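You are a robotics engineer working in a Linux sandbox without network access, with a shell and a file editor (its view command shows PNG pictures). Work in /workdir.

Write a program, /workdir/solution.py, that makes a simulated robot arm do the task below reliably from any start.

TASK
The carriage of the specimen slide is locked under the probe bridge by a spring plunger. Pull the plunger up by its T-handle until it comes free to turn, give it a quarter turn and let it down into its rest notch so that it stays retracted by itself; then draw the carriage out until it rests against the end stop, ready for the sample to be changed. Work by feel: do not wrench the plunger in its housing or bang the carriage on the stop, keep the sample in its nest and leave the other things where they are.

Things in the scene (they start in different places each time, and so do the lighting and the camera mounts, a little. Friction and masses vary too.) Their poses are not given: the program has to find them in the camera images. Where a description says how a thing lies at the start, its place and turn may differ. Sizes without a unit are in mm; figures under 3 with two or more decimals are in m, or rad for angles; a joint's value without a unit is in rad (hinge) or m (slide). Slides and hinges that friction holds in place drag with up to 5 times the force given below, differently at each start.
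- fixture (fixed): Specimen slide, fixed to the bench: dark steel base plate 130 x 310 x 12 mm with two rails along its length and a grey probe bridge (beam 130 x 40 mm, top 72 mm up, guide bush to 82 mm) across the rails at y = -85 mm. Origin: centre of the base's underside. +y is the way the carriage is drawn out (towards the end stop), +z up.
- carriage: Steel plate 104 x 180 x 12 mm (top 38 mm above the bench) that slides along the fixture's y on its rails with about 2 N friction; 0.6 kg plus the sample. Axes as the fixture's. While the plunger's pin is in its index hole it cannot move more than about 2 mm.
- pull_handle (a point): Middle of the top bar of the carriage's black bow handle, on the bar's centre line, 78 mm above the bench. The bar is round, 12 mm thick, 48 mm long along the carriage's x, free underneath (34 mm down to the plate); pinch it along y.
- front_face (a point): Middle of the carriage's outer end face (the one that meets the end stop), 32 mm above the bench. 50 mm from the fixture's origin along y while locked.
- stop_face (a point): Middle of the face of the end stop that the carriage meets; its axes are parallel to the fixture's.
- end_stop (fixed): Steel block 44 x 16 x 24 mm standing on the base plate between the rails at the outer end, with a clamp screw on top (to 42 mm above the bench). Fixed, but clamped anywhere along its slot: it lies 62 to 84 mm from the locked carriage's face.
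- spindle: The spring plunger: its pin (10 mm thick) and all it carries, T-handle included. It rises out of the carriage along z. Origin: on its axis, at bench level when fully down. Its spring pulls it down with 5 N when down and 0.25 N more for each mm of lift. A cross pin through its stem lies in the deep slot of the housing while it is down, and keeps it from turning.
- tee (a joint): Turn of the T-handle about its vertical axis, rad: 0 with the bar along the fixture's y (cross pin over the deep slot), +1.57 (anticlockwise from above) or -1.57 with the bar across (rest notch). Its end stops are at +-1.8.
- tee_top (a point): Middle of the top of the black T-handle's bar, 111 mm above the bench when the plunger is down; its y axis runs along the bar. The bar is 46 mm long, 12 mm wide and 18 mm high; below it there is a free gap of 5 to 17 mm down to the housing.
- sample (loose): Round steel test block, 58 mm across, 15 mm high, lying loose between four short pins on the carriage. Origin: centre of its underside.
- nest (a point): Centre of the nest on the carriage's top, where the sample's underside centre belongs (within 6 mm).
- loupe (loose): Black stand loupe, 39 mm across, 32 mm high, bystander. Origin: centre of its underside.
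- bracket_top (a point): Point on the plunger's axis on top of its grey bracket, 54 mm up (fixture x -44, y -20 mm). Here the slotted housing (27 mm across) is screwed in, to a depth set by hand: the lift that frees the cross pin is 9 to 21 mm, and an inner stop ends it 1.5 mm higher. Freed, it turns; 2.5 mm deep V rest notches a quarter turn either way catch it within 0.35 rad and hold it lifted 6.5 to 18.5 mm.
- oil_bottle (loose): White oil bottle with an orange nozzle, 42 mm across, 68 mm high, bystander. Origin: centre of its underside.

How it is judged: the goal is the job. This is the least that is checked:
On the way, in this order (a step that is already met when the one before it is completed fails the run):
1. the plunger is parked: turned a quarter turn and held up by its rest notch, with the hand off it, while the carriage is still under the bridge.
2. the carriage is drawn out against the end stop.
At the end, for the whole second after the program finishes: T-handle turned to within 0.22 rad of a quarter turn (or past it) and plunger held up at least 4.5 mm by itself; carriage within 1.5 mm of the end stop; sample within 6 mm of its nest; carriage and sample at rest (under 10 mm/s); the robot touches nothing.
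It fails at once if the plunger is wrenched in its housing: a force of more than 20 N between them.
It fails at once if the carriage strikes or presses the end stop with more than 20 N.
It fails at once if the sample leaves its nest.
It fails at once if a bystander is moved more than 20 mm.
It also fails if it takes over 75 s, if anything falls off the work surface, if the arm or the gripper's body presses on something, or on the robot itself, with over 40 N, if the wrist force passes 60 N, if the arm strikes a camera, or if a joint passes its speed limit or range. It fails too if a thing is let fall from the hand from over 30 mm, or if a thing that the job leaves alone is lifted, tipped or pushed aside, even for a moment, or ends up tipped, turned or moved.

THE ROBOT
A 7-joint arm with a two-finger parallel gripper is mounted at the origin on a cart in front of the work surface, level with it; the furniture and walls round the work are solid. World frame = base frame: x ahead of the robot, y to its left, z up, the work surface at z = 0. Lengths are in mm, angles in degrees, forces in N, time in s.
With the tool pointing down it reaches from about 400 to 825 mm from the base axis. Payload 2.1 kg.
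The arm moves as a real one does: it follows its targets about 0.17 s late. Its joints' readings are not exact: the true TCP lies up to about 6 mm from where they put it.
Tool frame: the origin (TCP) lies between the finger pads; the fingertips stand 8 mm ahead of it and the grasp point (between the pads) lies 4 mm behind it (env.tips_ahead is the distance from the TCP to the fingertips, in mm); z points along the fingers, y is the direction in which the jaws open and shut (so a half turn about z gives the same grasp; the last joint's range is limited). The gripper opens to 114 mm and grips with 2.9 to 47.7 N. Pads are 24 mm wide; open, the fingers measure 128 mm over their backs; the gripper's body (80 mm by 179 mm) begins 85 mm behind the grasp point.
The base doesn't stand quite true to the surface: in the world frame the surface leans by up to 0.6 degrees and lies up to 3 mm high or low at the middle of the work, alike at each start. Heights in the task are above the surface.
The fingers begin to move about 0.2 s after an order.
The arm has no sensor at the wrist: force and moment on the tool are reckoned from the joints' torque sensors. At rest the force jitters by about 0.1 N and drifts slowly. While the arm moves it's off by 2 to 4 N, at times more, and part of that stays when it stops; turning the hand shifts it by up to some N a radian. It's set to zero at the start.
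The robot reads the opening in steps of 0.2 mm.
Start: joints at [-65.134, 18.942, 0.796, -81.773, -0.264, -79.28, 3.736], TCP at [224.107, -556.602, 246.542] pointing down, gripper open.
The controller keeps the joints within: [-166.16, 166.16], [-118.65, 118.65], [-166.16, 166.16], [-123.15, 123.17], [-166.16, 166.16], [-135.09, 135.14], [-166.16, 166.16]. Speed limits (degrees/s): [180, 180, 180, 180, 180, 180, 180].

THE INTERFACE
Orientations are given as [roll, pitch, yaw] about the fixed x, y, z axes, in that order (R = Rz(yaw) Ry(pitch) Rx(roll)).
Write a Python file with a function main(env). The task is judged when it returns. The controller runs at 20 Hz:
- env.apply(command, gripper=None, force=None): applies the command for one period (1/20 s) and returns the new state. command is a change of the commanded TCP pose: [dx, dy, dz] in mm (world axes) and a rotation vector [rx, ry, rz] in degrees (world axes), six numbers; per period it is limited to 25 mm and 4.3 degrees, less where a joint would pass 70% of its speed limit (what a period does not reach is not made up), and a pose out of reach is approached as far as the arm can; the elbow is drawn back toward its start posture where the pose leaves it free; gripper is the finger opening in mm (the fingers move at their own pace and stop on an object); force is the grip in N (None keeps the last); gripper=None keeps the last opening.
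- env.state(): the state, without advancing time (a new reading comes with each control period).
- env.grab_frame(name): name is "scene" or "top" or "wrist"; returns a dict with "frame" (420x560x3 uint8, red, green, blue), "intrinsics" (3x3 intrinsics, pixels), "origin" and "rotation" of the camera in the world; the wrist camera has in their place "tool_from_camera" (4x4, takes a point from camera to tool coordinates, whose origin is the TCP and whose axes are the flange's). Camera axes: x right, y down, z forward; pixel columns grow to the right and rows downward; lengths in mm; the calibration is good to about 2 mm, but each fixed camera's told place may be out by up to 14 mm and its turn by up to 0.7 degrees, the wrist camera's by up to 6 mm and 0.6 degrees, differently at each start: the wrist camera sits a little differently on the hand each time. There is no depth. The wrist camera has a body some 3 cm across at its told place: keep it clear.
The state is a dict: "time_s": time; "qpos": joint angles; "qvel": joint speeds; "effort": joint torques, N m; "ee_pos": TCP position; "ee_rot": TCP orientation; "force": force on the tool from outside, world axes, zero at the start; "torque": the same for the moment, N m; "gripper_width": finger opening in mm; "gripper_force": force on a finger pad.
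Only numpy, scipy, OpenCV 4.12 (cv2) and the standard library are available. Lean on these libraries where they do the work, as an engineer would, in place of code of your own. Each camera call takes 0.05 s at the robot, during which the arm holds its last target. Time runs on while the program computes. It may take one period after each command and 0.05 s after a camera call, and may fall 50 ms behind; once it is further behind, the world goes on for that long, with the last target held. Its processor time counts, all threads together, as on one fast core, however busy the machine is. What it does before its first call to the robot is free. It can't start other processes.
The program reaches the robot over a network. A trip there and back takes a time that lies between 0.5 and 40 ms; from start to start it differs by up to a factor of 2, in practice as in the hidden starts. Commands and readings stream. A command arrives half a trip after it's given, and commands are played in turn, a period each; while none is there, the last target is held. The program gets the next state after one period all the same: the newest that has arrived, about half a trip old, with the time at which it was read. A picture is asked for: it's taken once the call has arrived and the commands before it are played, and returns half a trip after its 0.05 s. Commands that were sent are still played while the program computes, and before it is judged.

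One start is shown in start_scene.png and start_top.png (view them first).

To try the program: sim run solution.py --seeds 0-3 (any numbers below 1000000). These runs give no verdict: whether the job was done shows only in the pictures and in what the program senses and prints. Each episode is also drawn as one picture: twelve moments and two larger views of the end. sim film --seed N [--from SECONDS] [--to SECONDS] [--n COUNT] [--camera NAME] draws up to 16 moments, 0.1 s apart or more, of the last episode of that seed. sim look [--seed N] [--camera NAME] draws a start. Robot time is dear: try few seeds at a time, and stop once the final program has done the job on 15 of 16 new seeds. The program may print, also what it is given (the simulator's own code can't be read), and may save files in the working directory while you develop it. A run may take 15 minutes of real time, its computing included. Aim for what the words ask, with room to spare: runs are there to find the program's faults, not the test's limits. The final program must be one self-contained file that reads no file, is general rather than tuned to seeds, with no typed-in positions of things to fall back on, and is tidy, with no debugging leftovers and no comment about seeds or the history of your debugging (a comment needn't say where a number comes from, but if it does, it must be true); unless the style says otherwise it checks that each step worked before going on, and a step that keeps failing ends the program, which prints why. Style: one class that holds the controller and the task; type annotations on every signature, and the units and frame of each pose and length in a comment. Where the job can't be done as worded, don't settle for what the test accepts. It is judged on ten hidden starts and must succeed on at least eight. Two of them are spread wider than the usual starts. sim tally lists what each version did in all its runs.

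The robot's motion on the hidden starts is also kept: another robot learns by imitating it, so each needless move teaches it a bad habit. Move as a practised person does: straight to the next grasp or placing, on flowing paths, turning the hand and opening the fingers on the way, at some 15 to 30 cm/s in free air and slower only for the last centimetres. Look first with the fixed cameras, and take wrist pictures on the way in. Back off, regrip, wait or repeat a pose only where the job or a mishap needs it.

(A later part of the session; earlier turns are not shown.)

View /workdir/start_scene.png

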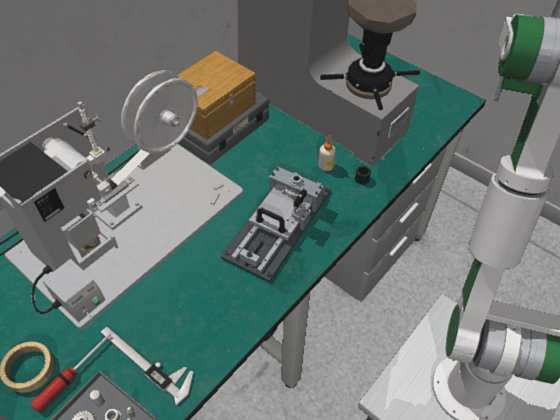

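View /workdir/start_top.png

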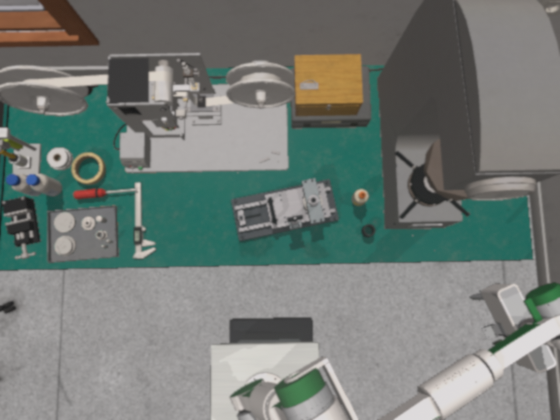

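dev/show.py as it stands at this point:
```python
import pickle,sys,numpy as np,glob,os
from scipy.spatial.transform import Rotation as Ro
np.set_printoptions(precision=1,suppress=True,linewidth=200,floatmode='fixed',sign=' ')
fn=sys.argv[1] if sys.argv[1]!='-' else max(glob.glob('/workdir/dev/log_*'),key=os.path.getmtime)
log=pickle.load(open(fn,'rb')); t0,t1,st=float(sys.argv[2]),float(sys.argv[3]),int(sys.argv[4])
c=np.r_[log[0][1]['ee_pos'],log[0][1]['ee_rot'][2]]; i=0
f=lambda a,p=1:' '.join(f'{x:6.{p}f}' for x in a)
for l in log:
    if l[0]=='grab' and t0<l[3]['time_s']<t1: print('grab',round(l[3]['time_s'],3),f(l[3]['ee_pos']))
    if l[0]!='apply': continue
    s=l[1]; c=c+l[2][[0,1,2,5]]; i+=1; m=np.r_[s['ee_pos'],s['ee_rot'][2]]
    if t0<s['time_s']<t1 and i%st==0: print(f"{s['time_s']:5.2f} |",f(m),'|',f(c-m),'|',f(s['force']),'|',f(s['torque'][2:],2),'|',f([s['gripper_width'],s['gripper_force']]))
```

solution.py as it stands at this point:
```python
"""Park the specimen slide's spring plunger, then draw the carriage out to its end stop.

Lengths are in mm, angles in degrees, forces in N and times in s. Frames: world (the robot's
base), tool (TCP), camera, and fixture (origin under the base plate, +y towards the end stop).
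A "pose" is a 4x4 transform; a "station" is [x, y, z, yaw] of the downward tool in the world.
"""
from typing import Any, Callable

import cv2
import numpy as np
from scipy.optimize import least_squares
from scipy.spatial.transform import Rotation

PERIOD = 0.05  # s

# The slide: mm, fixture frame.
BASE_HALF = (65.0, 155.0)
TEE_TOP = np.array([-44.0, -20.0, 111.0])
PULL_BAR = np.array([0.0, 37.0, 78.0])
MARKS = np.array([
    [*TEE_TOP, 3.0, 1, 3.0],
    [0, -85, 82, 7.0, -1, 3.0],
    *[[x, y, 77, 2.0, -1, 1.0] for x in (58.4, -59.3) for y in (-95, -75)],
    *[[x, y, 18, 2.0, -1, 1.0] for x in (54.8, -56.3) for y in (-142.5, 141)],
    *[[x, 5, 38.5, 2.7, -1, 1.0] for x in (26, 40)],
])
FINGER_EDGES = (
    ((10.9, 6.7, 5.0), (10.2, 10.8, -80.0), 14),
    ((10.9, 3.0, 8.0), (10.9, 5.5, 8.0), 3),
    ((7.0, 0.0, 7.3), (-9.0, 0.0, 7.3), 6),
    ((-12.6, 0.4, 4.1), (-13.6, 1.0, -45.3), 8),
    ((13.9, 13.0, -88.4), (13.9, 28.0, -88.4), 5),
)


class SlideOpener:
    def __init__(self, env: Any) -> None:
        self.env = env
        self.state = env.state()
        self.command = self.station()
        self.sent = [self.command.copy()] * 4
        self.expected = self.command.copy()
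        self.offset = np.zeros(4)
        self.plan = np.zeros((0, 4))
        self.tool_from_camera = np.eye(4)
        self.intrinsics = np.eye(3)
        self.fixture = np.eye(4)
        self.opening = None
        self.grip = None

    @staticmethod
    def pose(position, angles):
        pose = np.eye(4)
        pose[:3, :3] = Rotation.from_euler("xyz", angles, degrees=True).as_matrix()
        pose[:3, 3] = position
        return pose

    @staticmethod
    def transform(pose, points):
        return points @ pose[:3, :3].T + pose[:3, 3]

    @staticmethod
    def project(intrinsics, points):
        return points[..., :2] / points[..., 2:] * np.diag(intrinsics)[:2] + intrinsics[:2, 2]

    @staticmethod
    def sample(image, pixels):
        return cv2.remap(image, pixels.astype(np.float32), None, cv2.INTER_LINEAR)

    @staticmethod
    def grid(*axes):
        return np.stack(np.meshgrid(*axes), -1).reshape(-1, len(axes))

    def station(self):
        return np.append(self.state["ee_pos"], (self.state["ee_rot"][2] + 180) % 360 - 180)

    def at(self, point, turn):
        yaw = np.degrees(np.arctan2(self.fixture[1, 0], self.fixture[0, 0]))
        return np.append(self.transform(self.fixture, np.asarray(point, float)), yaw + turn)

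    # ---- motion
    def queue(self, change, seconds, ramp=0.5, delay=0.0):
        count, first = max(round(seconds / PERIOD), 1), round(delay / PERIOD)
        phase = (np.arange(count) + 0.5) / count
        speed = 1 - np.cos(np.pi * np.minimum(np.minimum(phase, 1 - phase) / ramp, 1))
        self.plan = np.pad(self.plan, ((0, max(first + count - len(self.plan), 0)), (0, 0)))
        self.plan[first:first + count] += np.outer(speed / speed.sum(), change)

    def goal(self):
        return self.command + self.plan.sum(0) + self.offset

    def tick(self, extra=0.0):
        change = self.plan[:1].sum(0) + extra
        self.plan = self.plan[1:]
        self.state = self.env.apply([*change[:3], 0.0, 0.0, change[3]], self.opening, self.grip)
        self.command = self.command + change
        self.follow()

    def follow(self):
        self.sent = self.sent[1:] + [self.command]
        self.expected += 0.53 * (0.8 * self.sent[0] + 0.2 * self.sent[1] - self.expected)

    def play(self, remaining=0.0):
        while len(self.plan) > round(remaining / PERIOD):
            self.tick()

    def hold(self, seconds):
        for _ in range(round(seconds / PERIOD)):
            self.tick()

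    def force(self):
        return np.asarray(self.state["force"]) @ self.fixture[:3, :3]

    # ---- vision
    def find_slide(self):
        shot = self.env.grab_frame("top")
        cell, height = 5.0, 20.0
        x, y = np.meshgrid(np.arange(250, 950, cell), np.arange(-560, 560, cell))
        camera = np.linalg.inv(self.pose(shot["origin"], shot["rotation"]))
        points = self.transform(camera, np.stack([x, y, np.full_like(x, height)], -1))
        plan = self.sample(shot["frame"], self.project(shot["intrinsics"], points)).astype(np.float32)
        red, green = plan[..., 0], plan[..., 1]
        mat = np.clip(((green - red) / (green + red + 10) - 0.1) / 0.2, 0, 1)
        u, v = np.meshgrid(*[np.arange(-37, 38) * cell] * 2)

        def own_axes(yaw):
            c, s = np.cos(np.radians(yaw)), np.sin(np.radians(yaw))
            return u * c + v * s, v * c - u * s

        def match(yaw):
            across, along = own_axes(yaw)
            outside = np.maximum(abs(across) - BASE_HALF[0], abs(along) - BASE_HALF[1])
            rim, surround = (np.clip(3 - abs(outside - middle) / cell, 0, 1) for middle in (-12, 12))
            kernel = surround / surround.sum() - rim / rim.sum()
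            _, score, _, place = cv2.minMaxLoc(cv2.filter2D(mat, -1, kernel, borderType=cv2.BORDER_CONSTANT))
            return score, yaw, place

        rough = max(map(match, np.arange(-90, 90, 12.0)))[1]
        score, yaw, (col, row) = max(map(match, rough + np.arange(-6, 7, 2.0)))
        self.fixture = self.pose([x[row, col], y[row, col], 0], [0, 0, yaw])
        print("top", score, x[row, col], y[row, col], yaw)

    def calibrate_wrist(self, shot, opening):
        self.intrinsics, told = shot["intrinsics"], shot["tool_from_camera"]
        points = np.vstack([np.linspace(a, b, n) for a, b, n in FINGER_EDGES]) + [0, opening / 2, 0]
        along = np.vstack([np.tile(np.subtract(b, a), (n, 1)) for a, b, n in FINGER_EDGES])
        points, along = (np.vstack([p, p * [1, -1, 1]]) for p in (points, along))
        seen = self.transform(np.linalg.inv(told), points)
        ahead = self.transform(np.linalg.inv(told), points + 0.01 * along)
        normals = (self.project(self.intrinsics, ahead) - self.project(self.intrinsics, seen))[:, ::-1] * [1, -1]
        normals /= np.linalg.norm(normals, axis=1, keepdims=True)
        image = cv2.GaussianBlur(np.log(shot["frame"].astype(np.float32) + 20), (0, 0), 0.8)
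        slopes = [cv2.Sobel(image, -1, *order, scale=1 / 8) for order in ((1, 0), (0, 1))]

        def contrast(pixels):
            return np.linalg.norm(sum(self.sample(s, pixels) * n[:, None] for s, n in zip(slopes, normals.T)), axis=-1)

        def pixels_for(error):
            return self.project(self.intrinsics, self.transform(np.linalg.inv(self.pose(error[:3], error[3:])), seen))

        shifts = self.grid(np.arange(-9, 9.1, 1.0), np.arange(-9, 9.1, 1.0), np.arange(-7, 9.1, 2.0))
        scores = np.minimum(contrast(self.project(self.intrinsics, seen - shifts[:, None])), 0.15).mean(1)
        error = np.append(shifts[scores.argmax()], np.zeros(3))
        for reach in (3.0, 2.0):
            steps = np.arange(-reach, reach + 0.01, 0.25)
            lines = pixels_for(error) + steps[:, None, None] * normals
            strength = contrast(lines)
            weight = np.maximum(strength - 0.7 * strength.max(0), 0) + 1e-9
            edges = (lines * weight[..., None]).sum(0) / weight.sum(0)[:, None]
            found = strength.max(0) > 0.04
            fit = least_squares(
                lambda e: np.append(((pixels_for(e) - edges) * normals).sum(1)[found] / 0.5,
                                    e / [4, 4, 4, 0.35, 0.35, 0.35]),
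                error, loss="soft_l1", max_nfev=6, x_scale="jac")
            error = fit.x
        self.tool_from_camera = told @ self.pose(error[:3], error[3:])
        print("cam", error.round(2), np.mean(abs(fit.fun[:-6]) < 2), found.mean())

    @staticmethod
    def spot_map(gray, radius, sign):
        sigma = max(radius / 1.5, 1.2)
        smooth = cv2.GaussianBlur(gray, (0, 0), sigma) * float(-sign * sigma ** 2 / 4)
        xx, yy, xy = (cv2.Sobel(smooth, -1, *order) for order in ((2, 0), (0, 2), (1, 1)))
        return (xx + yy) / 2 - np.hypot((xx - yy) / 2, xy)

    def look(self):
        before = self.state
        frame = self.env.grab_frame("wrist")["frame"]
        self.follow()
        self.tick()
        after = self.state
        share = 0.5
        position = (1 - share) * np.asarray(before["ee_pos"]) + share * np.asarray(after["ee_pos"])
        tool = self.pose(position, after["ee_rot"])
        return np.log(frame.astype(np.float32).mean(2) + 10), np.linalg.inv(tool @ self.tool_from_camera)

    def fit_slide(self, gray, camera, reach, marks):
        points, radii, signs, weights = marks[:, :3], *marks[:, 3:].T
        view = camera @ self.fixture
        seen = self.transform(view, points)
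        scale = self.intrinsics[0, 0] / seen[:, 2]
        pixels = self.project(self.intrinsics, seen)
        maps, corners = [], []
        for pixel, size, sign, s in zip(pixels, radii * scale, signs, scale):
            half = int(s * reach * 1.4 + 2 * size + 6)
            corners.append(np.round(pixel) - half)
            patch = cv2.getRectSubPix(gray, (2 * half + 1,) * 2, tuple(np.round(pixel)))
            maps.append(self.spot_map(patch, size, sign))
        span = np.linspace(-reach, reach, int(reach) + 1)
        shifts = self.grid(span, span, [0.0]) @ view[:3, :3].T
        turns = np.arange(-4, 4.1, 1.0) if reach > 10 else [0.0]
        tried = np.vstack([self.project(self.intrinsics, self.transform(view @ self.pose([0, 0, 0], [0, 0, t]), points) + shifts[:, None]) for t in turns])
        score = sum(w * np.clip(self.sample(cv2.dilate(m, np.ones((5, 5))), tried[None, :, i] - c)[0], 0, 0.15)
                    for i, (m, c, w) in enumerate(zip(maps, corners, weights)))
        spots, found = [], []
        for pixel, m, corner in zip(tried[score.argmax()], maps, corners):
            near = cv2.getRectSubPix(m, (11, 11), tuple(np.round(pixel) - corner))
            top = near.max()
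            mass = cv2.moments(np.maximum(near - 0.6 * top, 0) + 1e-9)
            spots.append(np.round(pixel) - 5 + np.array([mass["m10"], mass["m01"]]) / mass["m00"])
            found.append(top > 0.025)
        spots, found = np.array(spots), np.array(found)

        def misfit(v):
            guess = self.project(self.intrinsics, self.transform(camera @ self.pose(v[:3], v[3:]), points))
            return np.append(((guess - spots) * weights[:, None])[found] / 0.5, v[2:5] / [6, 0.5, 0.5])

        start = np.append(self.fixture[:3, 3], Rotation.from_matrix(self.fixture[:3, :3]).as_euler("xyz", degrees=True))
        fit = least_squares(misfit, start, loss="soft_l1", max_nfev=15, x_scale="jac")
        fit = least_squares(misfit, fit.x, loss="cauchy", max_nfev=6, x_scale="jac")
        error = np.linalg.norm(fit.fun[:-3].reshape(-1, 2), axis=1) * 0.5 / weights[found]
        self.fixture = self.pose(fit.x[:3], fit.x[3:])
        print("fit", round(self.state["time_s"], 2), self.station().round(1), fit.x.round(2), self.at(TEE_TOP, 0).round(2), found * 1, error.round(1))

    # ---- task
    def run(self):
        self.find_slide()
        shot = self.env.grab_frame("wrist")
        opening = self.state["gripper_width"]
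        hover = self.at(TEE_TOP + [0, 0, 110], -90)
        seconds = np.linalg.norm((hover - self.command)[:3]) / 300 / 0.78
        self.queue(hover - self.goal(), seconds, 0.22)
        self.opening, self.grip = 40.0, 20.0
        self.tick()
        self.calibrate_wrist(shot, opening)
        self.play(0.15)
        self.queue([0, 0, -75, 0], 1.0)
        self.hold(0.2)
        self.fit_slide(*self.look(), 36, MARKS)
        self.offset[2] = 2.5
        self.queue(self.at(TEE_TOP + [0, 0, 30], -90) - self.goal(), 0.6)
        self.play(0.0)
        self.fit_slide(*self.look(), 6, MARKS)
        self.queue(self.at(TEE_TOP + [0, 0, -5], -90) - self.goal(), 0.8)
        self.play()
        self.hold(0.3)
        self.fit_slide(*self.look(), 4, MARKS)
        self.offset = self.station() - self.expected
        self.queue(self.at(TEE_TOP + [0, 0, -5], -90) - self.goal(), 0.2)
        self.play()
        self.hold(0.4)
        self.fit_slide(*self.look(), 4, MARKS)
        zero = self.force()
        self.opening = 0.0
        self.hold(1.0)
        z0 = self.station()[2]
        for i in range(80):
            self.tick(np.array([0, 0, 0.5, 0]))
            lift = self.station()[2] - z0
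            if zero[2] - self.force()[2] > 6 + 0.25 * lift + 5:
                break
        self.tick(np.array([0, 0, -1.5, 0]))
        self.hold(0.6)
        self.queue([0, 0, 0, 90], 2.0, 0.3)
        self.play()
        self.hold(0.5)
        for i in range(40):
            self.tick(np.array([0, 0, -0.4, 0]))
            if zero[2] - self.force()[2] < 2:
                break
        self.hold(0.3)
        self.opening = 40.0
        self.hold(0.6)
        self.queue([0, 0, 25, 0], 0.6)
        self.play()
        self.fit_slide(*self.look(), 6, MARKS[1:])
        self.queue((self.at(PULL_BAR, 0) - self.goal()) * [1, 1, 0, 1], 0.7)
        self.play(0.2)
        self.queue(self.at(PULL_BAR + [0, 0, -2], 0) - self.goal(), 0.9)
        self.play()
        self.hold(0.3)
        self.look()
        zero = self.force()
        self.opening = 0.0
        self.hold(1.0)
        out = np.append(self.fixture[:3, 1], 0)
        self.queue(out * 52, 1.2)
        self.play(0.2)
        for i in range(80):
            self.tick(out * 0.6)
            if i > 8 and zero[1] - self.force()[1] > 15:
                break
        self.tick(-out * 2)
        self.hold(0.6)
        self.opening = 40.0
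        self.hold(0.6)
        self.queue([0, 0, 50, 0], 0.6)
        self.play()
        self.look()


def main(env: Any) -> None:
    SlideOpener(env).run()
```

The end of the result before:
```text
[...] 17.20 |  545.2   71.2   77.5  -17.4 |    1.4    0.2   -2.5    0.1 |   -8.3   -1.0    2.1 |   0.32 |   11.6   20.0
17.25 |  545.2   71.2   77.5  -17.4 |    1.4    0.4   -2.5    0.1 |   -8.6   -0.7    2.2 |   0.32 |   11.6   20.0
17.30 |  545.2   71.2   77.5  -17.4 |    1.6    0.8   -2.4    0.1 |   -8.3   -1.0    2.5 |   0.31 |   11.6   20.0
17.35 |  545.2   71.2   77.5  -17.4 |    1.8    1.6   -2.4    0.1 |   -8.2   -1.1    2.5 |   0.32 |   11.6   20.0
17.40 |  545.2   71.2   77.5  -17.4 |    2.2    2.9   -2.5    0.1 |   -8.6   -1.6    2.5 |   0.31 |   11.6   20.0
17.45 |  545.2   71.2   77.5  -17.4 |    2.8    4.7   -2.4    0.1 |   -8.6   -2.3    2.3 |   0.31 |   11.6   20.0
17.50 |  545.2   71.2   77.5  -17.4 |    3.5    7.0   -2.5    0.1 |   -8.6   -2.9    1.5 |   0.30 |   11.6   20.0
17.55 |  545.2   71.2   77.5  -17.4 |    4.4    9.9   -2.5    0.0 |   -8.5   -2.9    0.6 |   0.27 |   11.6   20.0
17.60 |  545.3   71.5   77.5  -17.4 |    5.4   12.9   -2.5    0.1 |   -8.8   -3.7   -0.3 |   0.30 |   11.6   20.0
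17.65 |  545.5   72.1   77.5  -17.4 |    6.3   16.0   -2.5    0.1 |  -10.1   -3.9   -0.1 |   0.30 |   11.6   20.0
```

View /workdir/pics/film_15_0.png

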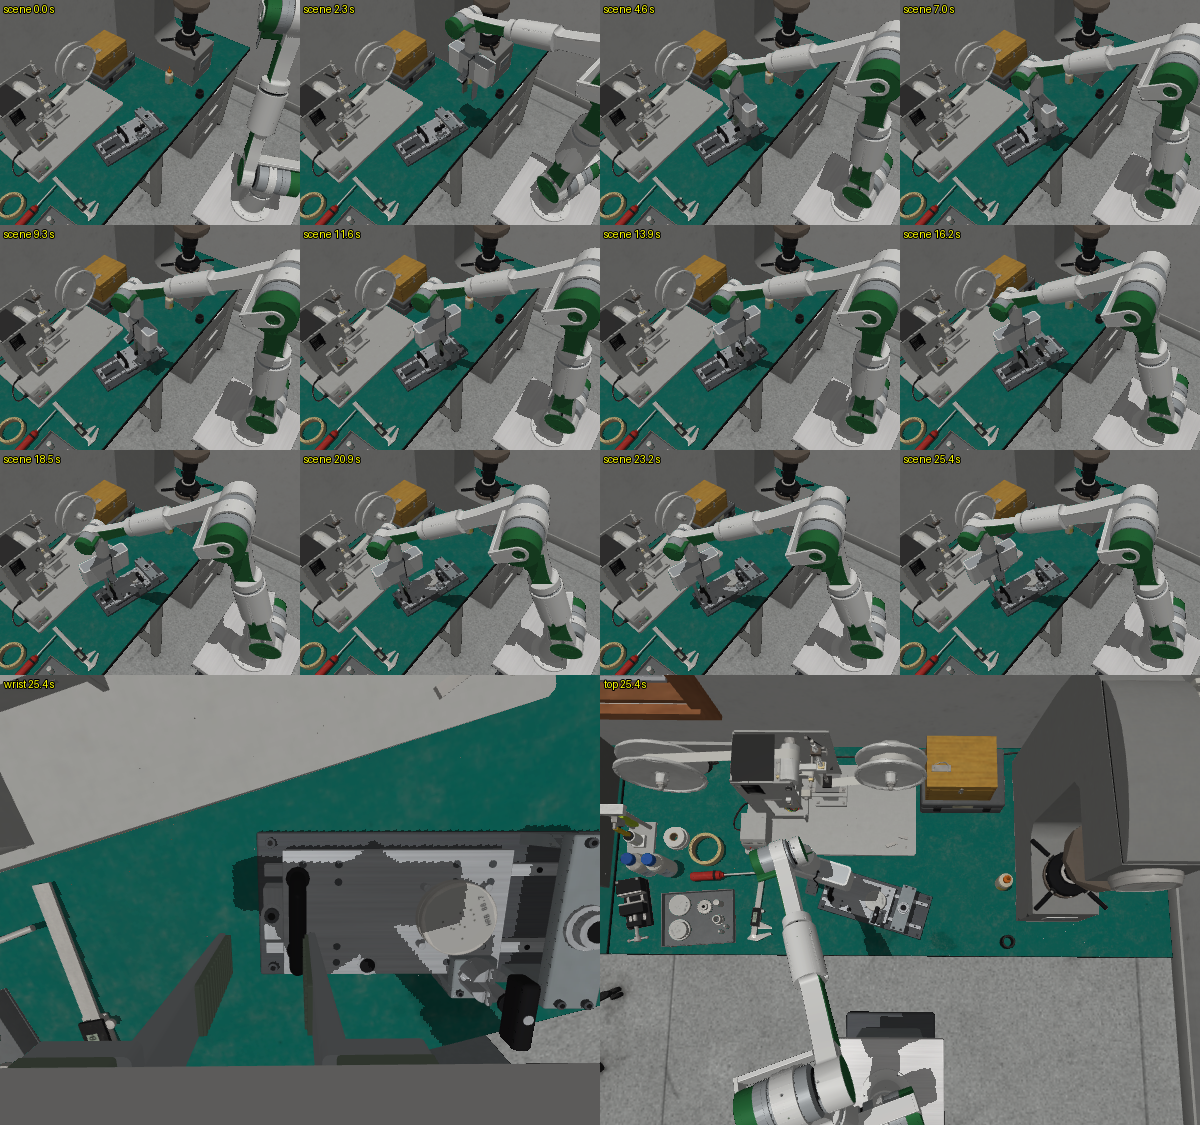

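```bash
cd /workdir; cat > solution.py <<'E'
"""Park the specimen slide's spring plunger, then draw the carriage out to its end stop.

Lengths are in mm, angles in degrees, forces in N and times in s. The frames are world (the
robot's base), tool (TCP), camera, and fixture (under the base plate, +y towards the end stop).
A pose is a 4x4 transform. A station is [x, y, z, yaw] of the downward tool in the world frame.
"""
from typing import Any, Callable

import cv2
import numpy as np
from numpy.typing import ArrayLike, NDArray
from scipy.optimize import least_squares
from scipy.spatial.transform import Rotation

Array = NDArray[np.floating]

PERIOD = 0.05  # s
ATTEMPTS = 3
START_TARGET = (224.107, -556.602, 246.542)  # mm, world: the controller's TCP target at the start
UP = np.array([0.0, 0.0, 1.0, 0.0])  # change of station: 1 mm along world z

# The slide: mm, fixture frame, with the plunger down and the carriage locked.
BASE_HALF_SIZE = (65.0, 155.0)
TEE_TOP = np.array([-44.0, -20.0, 111.0])
PULL_BAR = np.array([0.0, 37.0, 78.0])
BAR_THICKNESS = 12.0  # both handles
TRAVEL_RANGE = (62.0, 84.0)
SPRING_RATE = 0.25  # N/mm
LIFT_RANGE = (10.5, 22.5)  # mm of lift at the plunger's inner stop
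NOTCH_DROP = 4.0  # mm from the inner stop down into the rest notch

# Round marks: x, y, z, radius (mm, fixture frame), shade (+1 light, -1 dark), weight in the fit.
CARRIAGE_SCREWS = np.array([[x, 5.0, 38.5, 2.7, -1, 0.5] for x in (26.0, 40.0)])
STOP_SCREW = np.array([[0.0, 58.0, 42.0, 2.7, -1, 1.0]])  # were the stop touching the locked carriage
SLIDE_MARKS = np.array([
    [*TEE_TOP, 3.0, 1, 3.0],  # dot on the T-handle
    [0.0, -85.0, 82.0, 7.0, -1, 2.0],  # bore of the guide bush
    *[[x, y, 77.0, 2.0, -1, 1.0] for x in (58.4, -59.3) for y in (-95.0, -75.0)],  # bridge screws
    *[[x, y, 18.0, 2.0, -1, 1.0] for x in (54.8, -56.3) for y in (-142.5, 141.0)],  # base screws
    *CARRIAGE_SCREWS,
])

# Outline of the +y finger, jaws shut: both ends of each edge (mm, tool frame), points to sample.
FINGER_EDGES = (
    ((10.9, 6.7, 5.0), (10.2, 10.8, -80.0), 14),
    ((10.9, 3.0, 8.0), (10.9, 5.5, 8.0), 3),
    ((7.0, 0.0, 7.3), (-9.0, 0.0, 7.3), 6),
    ((-12.6, 0.4, 4.1), (-13.6, 1.0, -45.3), 8),
    ((13.9, 13.0, -88.4), (13.9, 28.0, -88.4), 5),
)

# The grasps: TCP in mm, fixture frame; tool yaw in degrees from the fixture's.
TEE_GRASP, TEE_YAW = TEE_TOP - [0.0, 0.0, 5.0], -90.0
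PULL_GRASP, PULL_YAW = PULL_BAR - [0.0, 0.0, 2.0], 0.0
HOVER = 115.0  # mm above the T-handle's grasp at which the hand comes in
OPENING = 40.0  # mm
GRIP = 25.0  # N
TRANSIT_SPEED = 290.0  # mm/s


class SlideOpener:
    """Arm controller, perception and task sequence. A failed check raises RuntimeError."""

    def __init__(self, env: Any) -> None:
        self.env = env
        self.state: dict[str, Any] = env.state()
        self.command = np.append(START_TARGET, self.state["ee_rot"][2])  # station last sent
        self.in_flight = [self.command] * 4  # stations sent in the last periods, oldest first
        self.expected = self.command.copy()  # station that an unhindered arm would be at
        self.plan = np.zeros((0, 4))  # changes of station for the periods to come
        self.opening = OPENING  # mm, as ordered
        self.force_zero = np.zeros(3)  # N, world: the reading with no load on the hand
        self.intrinsics = np.eye(3)  # pixels, wrist camera
        self.tool_from_camera = np.eye(4)  # pose, mm
        self.fixture = np.eye(4)  # pose in the world, mm
        self.drawn = 0.0  # mm along fixture y that the carriage has come out

    # ------------------------------------------------------------------ geometry

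    @staticmethod
    def pose(position: ArrayLike, angles: ArrayLike) -> Array:
        """Pose from a position (mm) and roll, pitch and yaw (degrees), in their frame."""
        pose = np.eye(4)
        pose[:3, :3] = Rotation.from_euler("xyz", angles, degrees=True).as_matrix()
        pose[:3, 3] = position
        return pose

    @staticmethod
    def transform(pose: Array, points: Array) -> Array:
        """Points (mm) taken from the pose's own frame into the frame it is given in."""
        return points @ pose[:3, :3].T + pose[:3, 3]

    @staticmethod
    def project(intrinsics: Array, points: Array) -> Array:
        """Pixels of points (mm, camera frame)."""
        return points[..., :2] / points[..., 2:] * np.diag(intrinsics)[:2] + intrinsics[:2, 2]

    @staticmethod
    def sample(image: NDArray, pixels: Array) -> NDArray:
        """The image's values at a 2-D array of pixels."""
        return cv2.remap(image, pixels.astype(np.float32), None, cv2.INTER_LINEAR)

    @staticmethod
    def grid(*axes: ArrayLike) -> Array:
        """All combinations of the axes' values, one to a row."""
        return np.stack(np.meshgrid(*axes), -1).reshape(-1, len(axes))

    def near_command(self, yaw: float) -> float:
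        """The same yaw (degrees, world), within a half turn of the commanded one."""
        return self.command[3] + (yaw - self.command[3] + 180) % 360 - 180

    def station(self) -> Array:
        """The measured station."""
        return np.append(self.state["ee_pos"], self.near_command(self.state["ee_rot"][2]))

    def station_at(self, point: Array, turn: float) -> Array:
        """Station for a point (mm, fixture frame) and a yaw (degrees from the fixture's)."""
        yaw = np.degrees(np.arctan2(self.fixture[1, 0], self.fixture[0, 0]))
        return np.append(self.transform(self.fixture, point), self.near_command(yaw + turn))

    # ------------------------------------------------------------------ motion

    def queue(self, change: Array, seconds: float, delay: float = 0.0, ramp: float = 0.5) -> None:
        """Lay a smooth change of station over the plan; `ramp` is the share spent speeding up."""
        count, first = round(seconds / PERIOD), round(delay / PERIOD)
        phase = (np.arange(count) + 0.5) / count
        speed = 1 - np.cos(np.pi * np.minimum(np.minimum(phase, 1 - phase) / ramp, 1))
        self.plan = np.pad(self.plan, ((0, max(first + count - len(self.plan), 0)), (0, 0)))
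        self.plan[first:first + count] += np.outer(speed / speed.sum(), change)

    def way_to(self, station: Array) -> Array:
        """The change of station from the end of the plan to `station`."""
        return station - self.command - self.plan.sum(0)

    def tick(self, extra: ArrayLike = 0.0) -> None:
        """Play one period of the plan, plus an extra change of station."""
        change = self.plan[:1].sum(0) + extra
        self.plan = self.plan[1:]
        self.state = self.env.apply([*change[:3], 0.0, 0.0, change[3]], self.opening, GRIP)
        self.command = self.command + change
        self.track_lag()

    def track_lag(self) -> None:
        """Advance the model of the arm's lag, a delay and a first-order filter, by a period."""
        self.in_flight = self.in_flight[1:] + [self.command]
        self.expected += 0.53 * (0.8 * self.in_flight[0] + 0.2 * self.in_flight[1] - self.expected)

    def play(self, leave: float = 0.0) -> None:
        """Play the plan in free air until `leave` seconds of it remain; stop on a collision."""
        usual = np.asarray(self.state["force"])
        while len(self.plan) > round(leave / PERIOD):
            self.tick()
            surprise = self.state["force"] - usual
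            if np.linalg.norm(surprise) > 12:
                raise RuntimeError("the hand met something on its way")
            usual = usual + 0.15 * surprise

    def load(self) -> Array:
        """Force on the hand from what it holds (N, world)."""
        return self.state["force"] - self.force_zero

    def give_way(self) -> Array:
        """A period's change of station that yields to a sideways load of over 1 N."""
        sideways = self.load()[:2]
        return np.append(np.clip(0.06 * (sideways - np.clip(sideways, -1, 1)), -0.4, 0.4), [0.0, 0.0])

    def grasp(self, name: str) -> None:
        """Shut the jaws as the planned move ends, and check that they hold a handle's bar."""
        self.play(leave=0.1)
        self.opening = 0.0
        unloaded = [self.state["force"]]
        for _ in range(30):
            self.tick()
            if self.state["gripper_force"] > 0.8 * GRIP:
                break
            if self.state["gripper_force"] < 0.5:
                unloaded.append(self.state["force"])
        self.force_zero = np.median(unloaded[-5:], axis=0)
        if abs(self.state["gripper_width"] - BAR_THICKNESS) > 2.5:
            raise RuntimeError(f"the jaws shut to {self.state['gripper_width']:.1f} mm, not on the {name}")

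    def release(self) -> None:
        """Open the jaws and wait until they have let go."""
        self.opening = OPENING
        for _ in range(20):
            self.tick()
            if self.state["gripper_width"] > BAR_THICKNESS + 1:
                return
        raise RuntimeError("the jaws did not open")

    # ------------------------------------------------------------------ perception

    def find_slide(self) -> None:
        """Place the fixture roughly, by its base plate's outline on the green mat in the top view."""
        shot = self.env.grab_frame("top")
        cell, height, half = 5.0, 20.0, 37  # mm, mm above the bench, cells
        x, y = np.meshgrid(np.arange(250, 950, cell), np.arange(-560, 560, cell))  # mm, world
        camera_from_world = np.linalg.inv(self.pose(shot["origin"], shot["rotation"]))
        points = self.transform(camera_from_world, np.stack([x, y, np.full_like(x, height)], -1))
        bench = self.sample(shot["frame"], self.project(shot["intrinsics"], points)).astype(np.float32)
        red, green = bench[..., 0], bench[..., 1]
        mat = np.clip(((green - red) / (green + red + 10) - 0.1) / 0.2, 0, 1)
        u, v = np.meshgrid(*[np.arange(-half, half + 1) * cell] * 2)

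        def fixture_axes(yaw: float) -> tuple[Array, Array]:
            cos, sin = np.cos(np.radians(yaw)), np.sin(np.radians(yaw))
            return u * cos + v * sin, v * cos - u * sin

        def match(yaw: float) -> tuple[float, float, tuple[int, int]]:
            across, along = fixture_axes(yaw)
            outside = np.maximum(abs(across) - BASE_HALF_SIZE[0], abs(along) - BASE_HALF_SIZE[1])
            rim, surround = (np.clip(3 - abs(outside - middle) / cell, 0, 1) for middle in (-12, 12))
            kernel = surround / surround.sum() - rim / rim.sum()
            _, score, _, place = cv2.minMaxLoc(cv2.filter2D(mat, -1, kernel, borderType=cv2.BORDER_CONSTANT))
            return score, yaw, place

        rough = max(map(match, np.arange(-90, 90, 12.0)))[1]
        score, yaw, (col, row) = max(map(match, rough + np.arange(-6, 7, 2.0)))
        if score < 0.55:
            raise RuntimeError("the slide is not to be seen from above")
        # The bridge's end is lighter than the bare base plate at the stop's end.
        across, along = fixture_axes(yaw)
        shade = cv2.getRectSubPix(np.ascontiguousarray(red), u.shape, (col, row))
        ends = (abs(across) < 45) & (abs(abs(along) - 90) < 30)
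        if shade[ends & (along > 0)].mean() > shade[ends & (along < 0)].mean():
            yaw += 180
        self.fixture = self.pose([x[row, col], y[row, col], 0.0], [0.0, 0.0, yaw])

    def calibrate_wrist(self, shot: dict[str, Any], opening: float) -> None:
        """Find the wrist camera's pose on the hand from the outline of the fingers (`opening` in mm)."""
        self.intrinsics, told = shot["intrinsics"], shot["tool_from_camera"]
        points = np.vstack([np.linspace(a, b, n) for a, b, n in FINGER_EDGES]) + [0, opening / 2, 0]
        nudged = points + 0.01 * np.vstack([np.tile(np.subtract(b, a), (n, 1)) for a, b, n in FINGER_EDGES])
        points, nudged = (self.transform(np.linalg.inv(told), np.vstack([p, p * [1, -1, 1]]))
                          for p in (points, nudged))  # both fingers: mm, told camera frame
        normals = (self.project(self.intrinsics, nudged) - self.project(self.intrinsics, points))[:, ::-1] * [1, -1]
        normals /= np.linalg.norm(normals, axis=1, keepdims=True)
        image = cv2.GaussianBlur(np.log(shot["frame"].astype(np.float32) + 20), (0, 0), 0.8)
        slopes = [cv2.Sobel(image, -1, *order, scale=1 / 8) for order in ((1, 0), (0, 1))]

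        def contrast(pixels: Array) -> Array:
            across = sum(self.sample(slope, pixels) * part[:, None] for slope, part in zip(slopes, normals.T))
            return np.linalg.norm(across, axis=-1)

        def outline(mount: Array) -> Array:
            """Pixels of the outline with the camera off its told pose by `mount` (mm, degrees)."""
            camera_from_told = np.linalg.inv(self.pose(mount[:3], mount[3:]))
            return self.project(self.intrinsics, self.transform(camera_from_told, points))

        def misfit(mount: Array, edges: Array, found: NDArray) -> Array:
            distances = ((outline(mount) - edges) * normals).sum(1)[found]
            return np.append(distances / 0.5, mount / [4, 4, 4, 0.35, 0.35, 0.35])

        shifts = self.grid(np.arange(-9, 10.0), np.arange(-9, 10.0), np.arange(-7, 10.0, 2))  # mm, camera
        scores = np.minimum(contrast(self.project(self.intrinsics, points - shifts[:, None])), 0.15).mean(1)
        mount = np.append(shifts[scores.argmax()], np.zeros(3))
        for reach in (3.0, 2.0):  # pixels
            lines = outline(mount) + np.arange(-reach, reach + 0.1, 0.25)[:, None, None] * normals
            strength = contrast(lines)
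            weight = np.maximum(strength - 0.7 * strength.max(0), 1e-9)[..., None]
            edges, found = (lines * weight).sum(0) / weight.sum(0), strength.max(0) > 0.04
            fit = least_squares(misfit, mount, args=(edges, found), loss="soft_l1", x_scale="jac", max_nfev=6)
            mount = fit.x
        if np.sum(abs(fit.fun[:-6]) < 2) < 0.5 * len(points):
            raise RuntimeError("the fingers are not to be made out in the wrist picture")
        self.tool_from_camera = told @ self.pose(mount[:3], mount[3:])

    def look(self) -> tuple[Array, Array]:
        """A wrist picture as log brightness, and the world's pose (mm) in the camera frame for it."""
        before = self.state
        frame = self.env.grab_frame("wrist")["frame"]
        self.state = after = self.env.state()
        self.track_lag()
        share = np.interp(after["time_s"] - PERIOD, [before["time_s"], after["time_s"]], [0, 1])
        turned = (np.subtract(after["ee_rot"], before["ee_rot"]) + 180) % 360 - 180
        moved = np.subtract(after["ee_pos"], before["ee_pos"])
        tool = self.pose(before["ee_pos"] + share * moved, before["ee_rot"] + share * turned)
        return np.log(frame.astype(np.float32).mean(2) + 10), np.linalg.inv(tool @ self.tool_from_camera)

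    @staticmethod
    def spot_map(picture: Array, radius: float, shade: float) -> Array:
        """How much each pixel is the middle of a round spot (`radius` in pixels), not of an edge."""
        sigma = max(radius / 1.5, 1.2)
        smooth = cv2.GaussianBlur(picture, (0, 0), sigma) * float(-shade * sigma ** 2 / 4)
        xx, yy, xy = (cv2.Sobel(smooth, -1, *order) for order in ((2, 0), (0, 2), (1, 1)))
        return (xx + yy) / 2 - np.hypot((xx - yy) / 2, xy)

    def fit_slide(self, reach: float, swing: float) -> None:
        """Refine the fixture's pose by a wrist picture, searching `reach` mm and `swing` degrees."""
        picture, camera_from_world = self.look()
        points, (radii, shades, weights) = SLIDE_MARKS[:, :3], SLIDE_MARKS[:, 3:].T
        view = camera_from_world @ self.fixture
        seen = self.transform(view, points)  # mm, camera
        scales = self.intrinsics[0, 0] / seen[:, 2]  # pixels/mm
        maps, corners = [], []
        for pixel, scale, radius, shade in zip(self.project(self.intrinsics, seen).round(), scales, radii, shades):
            half = int(scale * (1.4 * reach + 2 * radius)) + 6
            patch = cv2.getRectSubPix(picture, (2 * half + 1, 2 * half + 1), tuple(pixel))
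            maps.append(self.spot_map(patch, scale * radius, shade))
            corners.append(pixel - half)

        span = np.arange(-reach, reach + 1, 2.0)
        shifts = self.grid(span, span, [0.0]) @ view[:3, :3].T
        turned = [self.transform(view @ self.pose([0, 0, 0], [0, 0, turn]), points)
                  for turn in np.arange(-swing, swing + 0.5)]
        tried = np.vstack([self.project(self.intrinsics, marks + shifts[:, None]) for marks in turned])
        scores = sum(weight * np.clip(self.sample(cv2.dilate(spots, np.ones((5, 5))), pixels[None] - corner), 0, 0.15)
                     for spots, corner, weight, pixels in zip(maps, corners, weights, tried.swapaxes(0, 1)))

        centres, found = np.zeros((len(points), 2)), np.zeros(len(points), bool)
        for i, pixel in enumerate(tried[scores.argmax()].round()):
            near = cv2.getRectSubPix(maps[i], (11, 11), tuple(pixel - corners[i]))
            mass = cv2.moments(np.maximum(near - 0.6 * near.max(), 1e-9))
            centres[i] = pixel - 5 + np.array([mass["m10"], mass["m01"]]) / mass["m00"]
            found[i] = near.max() > 0.025

        def errors(place: Array) -> Array:
            """Pixel errors with the fixture at `place` (mm and degrees, world)."""
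            marks = self.transform(camera_from_world @ self.pose(place[:3], place[3:]), points)
            return self.project(self.intrinsics, marks) - centres

        def misfit(place: Array) -> Array:
            return np.append((errors(place) * weights[:, None])[found] / 0.5, place[2:5] / [6, 0.5, 0.5])

        angles = Rotation.from_matrix(self.fixture[:3, :3]).as_euler("xyz", degrees=True)
        place = np.append(self.fixture[:3, 3], angles)
        for loss in ("soft_l1", "cauchy"):
            place = least_squares(misfit, place, loss=loss, x_scale="jac", max_nfev=12).x
        agree = found & (np.linalg.norm(errors(place), axis=1) < 2)
        if not agree[0] or agree.sum() < 5:
            raise RuntimeError("the T-handle and the slide's screws are not to be made out")
        self.fixture = self.pose(place[:3], place[3:])

    def find_shift(self, picture: Array, view: Array, marks: Array, low: float, high: float) -> float | None:
        """How far (`low` to `high` mm) the marks lie along fixture y; `view` is camera from fixture."""
        cell, border = 0.5, 16  # mm, cells
        along = np.arange(low - border * cell, high + border * cell, cell)
        across = np.arange(-border - 5, border + 6) * cell
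        patch = self.grid(across, along, [0.0]).reshape(len(along), len(across), 3)
        spots = 0.0
        for mark in marks:
            pixels = self.project(self.intrinsics, self.transform(view, patch + mark[:3]))
            spots += self.spot_map(self.sample(picture, pixels), mark[3] / cell, mark[4]) / len(marks)
        profile = spots[border:-border, border:-border].max(1)
        return float(along[border + profile.argmax()]) if profile.max() > 0.03 else None

    def measure_gap(self) -> float | None:
        """The gap (mm, fixture y) between carriage and end stop in a wrist picture, if both show."""
        picture, camera_from_world = self.look()
        view = camera_from_world @ self.fixture
        carriage = self.find_shift(picture, view, CARRIAGE_SCREWS, self.drawn - 8, self.drawn + 8)
        stop = self.find_shift(picture, view, STOP_SCREW, TRAVEL_RANGE[0] - 4, TRAVEL_RANGE[1] + 4)
        return None if carriage is None or stop is None else stop - carriage

    # ------------------------------------------------------------------ the plunger

    def set_off(self) -> None:
        """Start towards the slide, and calibrate the wrist camera as the arm gets going."""
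        shot, opening = self.env.grab_frame("wrist"), self.state["gripper_width"]
        way = self.way_to(self.station_at(TEE_GRASP, TEE_YAW) + HOVER * UP)
        ramp = 0.2
        self.queue(way, max(np.linalg.norm(way[:3]) / TRANSIT_SPEED, abs(way[3]) / 70, 0.5) / (1 - ramp), ramp=ramp)
        self.tick()
        self.calibrate_wrist(shot, opening)

    def reach_tee(self) -> None:
        """Curve down onto the T-handle, correcting the way by two wrist pictures, and grasp it."""
        self.play(leave=0.45)
        self.queue((20 - HOVER) * UP, 1.35)
        self.queue(-20 * UP, 0.8, delay=0.9)
        self.play(leave=1.2)
        self.fit_slide(reach=40, swing=5)
        self.queue(self.way_to(self.station_at(TEE_GRASP, TEE_YAW)), 0.55)
        self.play(leave=0.5)
        self.fit_slide(reach=6, swing=0)
        self.queue(self.way_to(self.station_at(TEE_GRASP, TEE_YAW)), 0.4)
        self.grasp("T-handle")

    def lift_plunger(self) -> float:
        """Pull up until the inner stop is felt; returns the pull (N) that the spring takes there."""
        bottom = self.station()[2]  # mm, world
        lifts, drags = [], []  # mm; N of pull beyond the spring's rise
        for _ in range(140):
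            ahead = self.command[2] - bottom
            speed = np.interp(ahead, [LIFT_RANGE[0] - 3, LIFT_RANGE[0]], [16.0, 7.0])  # mm/s
            self.tick(speed * PERIOD * UP + self.give_way())
            lift, pull = self.station()[2] - bottom, -self.load()[2]
            lifts.append(lift)
            drags.append(pull - SPRING_RATE * lift)
            if lift > LIFT_RANGE[0] - 1.5 and len(lifts) > 10:
                sliding = float(np.median(drags[-8:-2]))
                if drags[-1] > sliding + 1.5 and lift - lifts[-3] < 0.25:
                    return sliding + SPRING_RATE * lift
            if pull > 20:
                raise RuntimeError(f"the plunger sticks at {lift:.1f} mm of lift")
            if lift > LIFT_RANGE[1] + 4 or (lift > 5 and pull < 1):
                break
        raise RuntimeError("the T-handle slipped in the jaws")

    def turn_plunger(self, spring_pull: float) -> None:
        """Give a quarter turn about the plunger's axis, held lightly at the inner stop (pull in N)."""
        start = self.station()
        self.tick((start[2] - 0.2 - self.command[2]) * UP)
        # The TCP lies a little off the plunger's axis, so it has to travel round it (mm, world).
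        off_axis = (start - self.station_at(TEE_GRASP, TEE_YAW))[:2] @ self.fixture[:2, 1] * self.fixture[:2, 1]
        quarter = self.way_to(self.station_at(TEE_GRASP, TEE_YAW + 90))[3]
        self.queue(np.array([-off_axis[1] - off_axis[0], off_axis[0] - off_axis[1], 0.0, quarter]), 1.7, ramp=0.3)
        free_torque = self.state["torque"][2]  # N m; its zero drifts as the hand turns
        for _ in range(len(self.plan) + 2):
            height = self.command[2] + 0.02 * (spring_pull + 1 + self.load()[2])
            self.tick((np.clip(height, start[2] - 1.0, start[2] + 0.2) - self.command[2]) * UP)
            twist = self.state["torque"][2] - free_torque
            if twist < -0.3:
                raise RuntimeError("the plunger does not turn freely")
            free_torque += 0.3 * twist
        # Turning shifts the sideways zero of the force as well.
        self.force_zero[:2] = self.state["force"][:2]

    def lower_plunger(self) -> None:
        """Let the plunger down until its housing takes the spring's load off the hand."""
        heights, pulls = [self.station()[2]] * 2, [-self.load()[2]]  # mm, world; N
        for _ in range(80):
            self.tick(-10 * PERIOD * UP + self.give_way())
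            heights.append(self.station()[2])
            pulls.append(-self.load()[2])
            landed = heights[0] - heights[-1] > NOTCH_DROP - 1 and heights[-3] - heights[-1] < 0.35
            if pulls[-1] < 0.5 or (landed and pulls[-1] < np.median(pulls[-6:]) - 1.5):
                self.queue(self.way_to(self.station())[2] * 0.6 * UP, 0.1)
                return
        raise RuntimeError("the plunger does not come to rest")

    def park_plunger(self) -> None:
        """Leave the plunger in its rest notch, with the jaws open round its handle."""
        self.reach_tee()
        bottom = self.station()[2]  # mm, world
        spring_pull = self.lift_plunger()
        top = self.station()[2]
        self.turn_plunger(spring_pull)
        self.lower_plunger()
        rest = self.station()
        turn = rest[3] - self.station_at(TEE_GRASP, TEE_YAW)[3]
        if rest[2] - bottom < 5 or abs(top - rest[2] - NOTCH_DROP) > 2 or abs(turn - 90) > 5:
            raise RuntimeError(f"the plunger rests {rest[2] - bottom:.1f} mm up at {turn:.0f} degrees, not in its notch")
        self.release()
        print(f"plunger parked: lifted {top - bottom:.1f} mm, turned {turn:.0f} degrees, rests {rest[2] - bottom:.1f} mm up")

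    def undo_plunger(self) -> None:
        """After a mishap, put the plunger back in its slot and return above it."""
        if self.opening == 0 and self.state["gripper_width"] > BAR_THICKNESS - 2.5:
            back = self.way_to(self.station_at(TEE_GRASP, TEE_YAW))[3]
            self.queue(self.way_to(self.station()) * [1, 1, 1, 0], 0.2)
            self.queue(np.array([0.0, 0.0, 0.0, back]), 0.4 + abs(back) / 50)
            while len(self.plan):
                self.tick()
            self.force_zero[:2] = self.state["force"][:2]
            self.lower_plunger()
        self.release()
        way = self.way_to(self.station_at(TEE_GRASP, TEE_YAW) + HOVER * UP)
        self.queue(way * UP, 1.0)
        self.queue(way - way * UP, 0.6 + abs(way[3]) / 40, delay=0.5)

    # ------------------------------------------------------------------ the carriage

    def reach_pull_bar(self) -> float | None:
        """Arc over to the bow handle and grasp it; returns the gap (mm) to the stop seen on the way."""
        self.queue(26 * UP, 0.5)
        way = self.way_to(self.station_at(PULL_GRASP + [0.0, self.drawn, 0.0], PULL_YAW))
        self.queue(way - way * UP, 0.8, delay=0.2)
        self.queue(way * UP, 0.95, delay=0.65)
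        self.play(leave=0.5)
        gap = self.measure_gap()
        self.grasp("bow handle")
        return gap

    def pull_to_stop(self, gap: float) -> None:
        """Draw the carriage out, creeping for the last of the `gap` (mm), until the stop is felt."""
        out = np.append(self.fixture[:3, 1], 0.0)  # fixture +y as a change of station
        start, drawn_before = self.station(), self.drawn
        speed, travels, pulls = 0.0, [], []  # mm/s, mm, N
        for _ in range(200):
            left = gap - (self.station() - start + self.command - self.expected) @ out
            speed = min(speed + 400 * PERIOD, float(np.clip(3.5 * (left - 1.5), 12, 100)))
            self.tick(speed * PERIOD * out)
            travels.append((self.station() - start) @ out)
            pulls.append(-self.load() @ out[:3])
            self.drawn = drawn_before + travels[-1]
            still = int(np.sum(travels[-1] - np.array(travels) < 0.3))  # periods
            rise = pulls[-1] - np.median(pulls[-still - 3:][:4])
            if self.drawn > TRAVEL_RANGE[0] - 3 and still >= 7 and rise > 2.5:
                return
            if pulls[-1] > 18 or self.drawn > TRAVEL_RANGE[1] + 5:
                break
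        raise RuntimeError(f"the end stop was not felt; the carriage has come out {self.drawn:.1f} mm")

    def leave_pull_bar(self) -> None:
        """Take the strain off the arm while the jaws open, and rise clear."""
        self.queue(self.way_to(self.station() + np.append(self.fixture[:3, 1], 0.0)), 0.15)
        self.release()
        self.queue(60 * UP, 0.7)
        self.play()

    def draw_carriage(self) -> None:
        """Leave the carriage against the end stop, with the hand clear above it."""
        seen = self.reach_pull_bar()
        self.pull_to_stop(TRAVEL_RANGE[0] - self.drawn if seen is None else seen)
        self.leave_pull_bar()
        gap = self.measure_gap()
        if gap is not None and gap > 1.5:
            raise RuntimeError(f"the carriage stands {gap:.1f} mm short of the end stop")
        print(f"carriage at the stop: drawn {self.drawn:.1f} mm; gap seen before {seen} mm, after {gap} mm")

    def undo_grasp(self) -> None:
        """After a mishap, get clear of the bow handle."""
        if self.opening == 0:
            self.leave_pull_bar()

    # ------------------------------------------------------------------ the job

    def attempt(self, step: Callable[[], None], recover: Callable[[], None]) -> None:
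        """Do a step; after a failed check, recover and try again a few times."""
        for _ in range(ATTEMPTS):
            try:
                return step()
            except RuntimeError as fault:
                print(f"{step.__name__}: {fault}")
                self.plan = self.plan[:0]
                recover()
        self.play()
        raise RuntimeError(f"{step.__name__} failed {ATTEMPTS} times")

    def run(self) -> None:
        """Do the whole job, or print why it was given up."""
        try:
            self.attempt(self.find_slide, self.tick)
            self.attempt(self.set_off, self.tick)
            self.attempt(self.park_plunger, self.undo_plunger)
            self.attempt(self.draw_carriage, self.undo_grasp)
        except RuntimeError as fault:
            print(f"gave up: {fault}")


def main(env: Any) -> None:
    SlideOpener(env).run()
E
cat solution.py dev/wrap.py > dev/t.py; sim run dev/t.py --seeds 0; python3 dev/show.py - 2.3 30 1 | cut -c1-130
```

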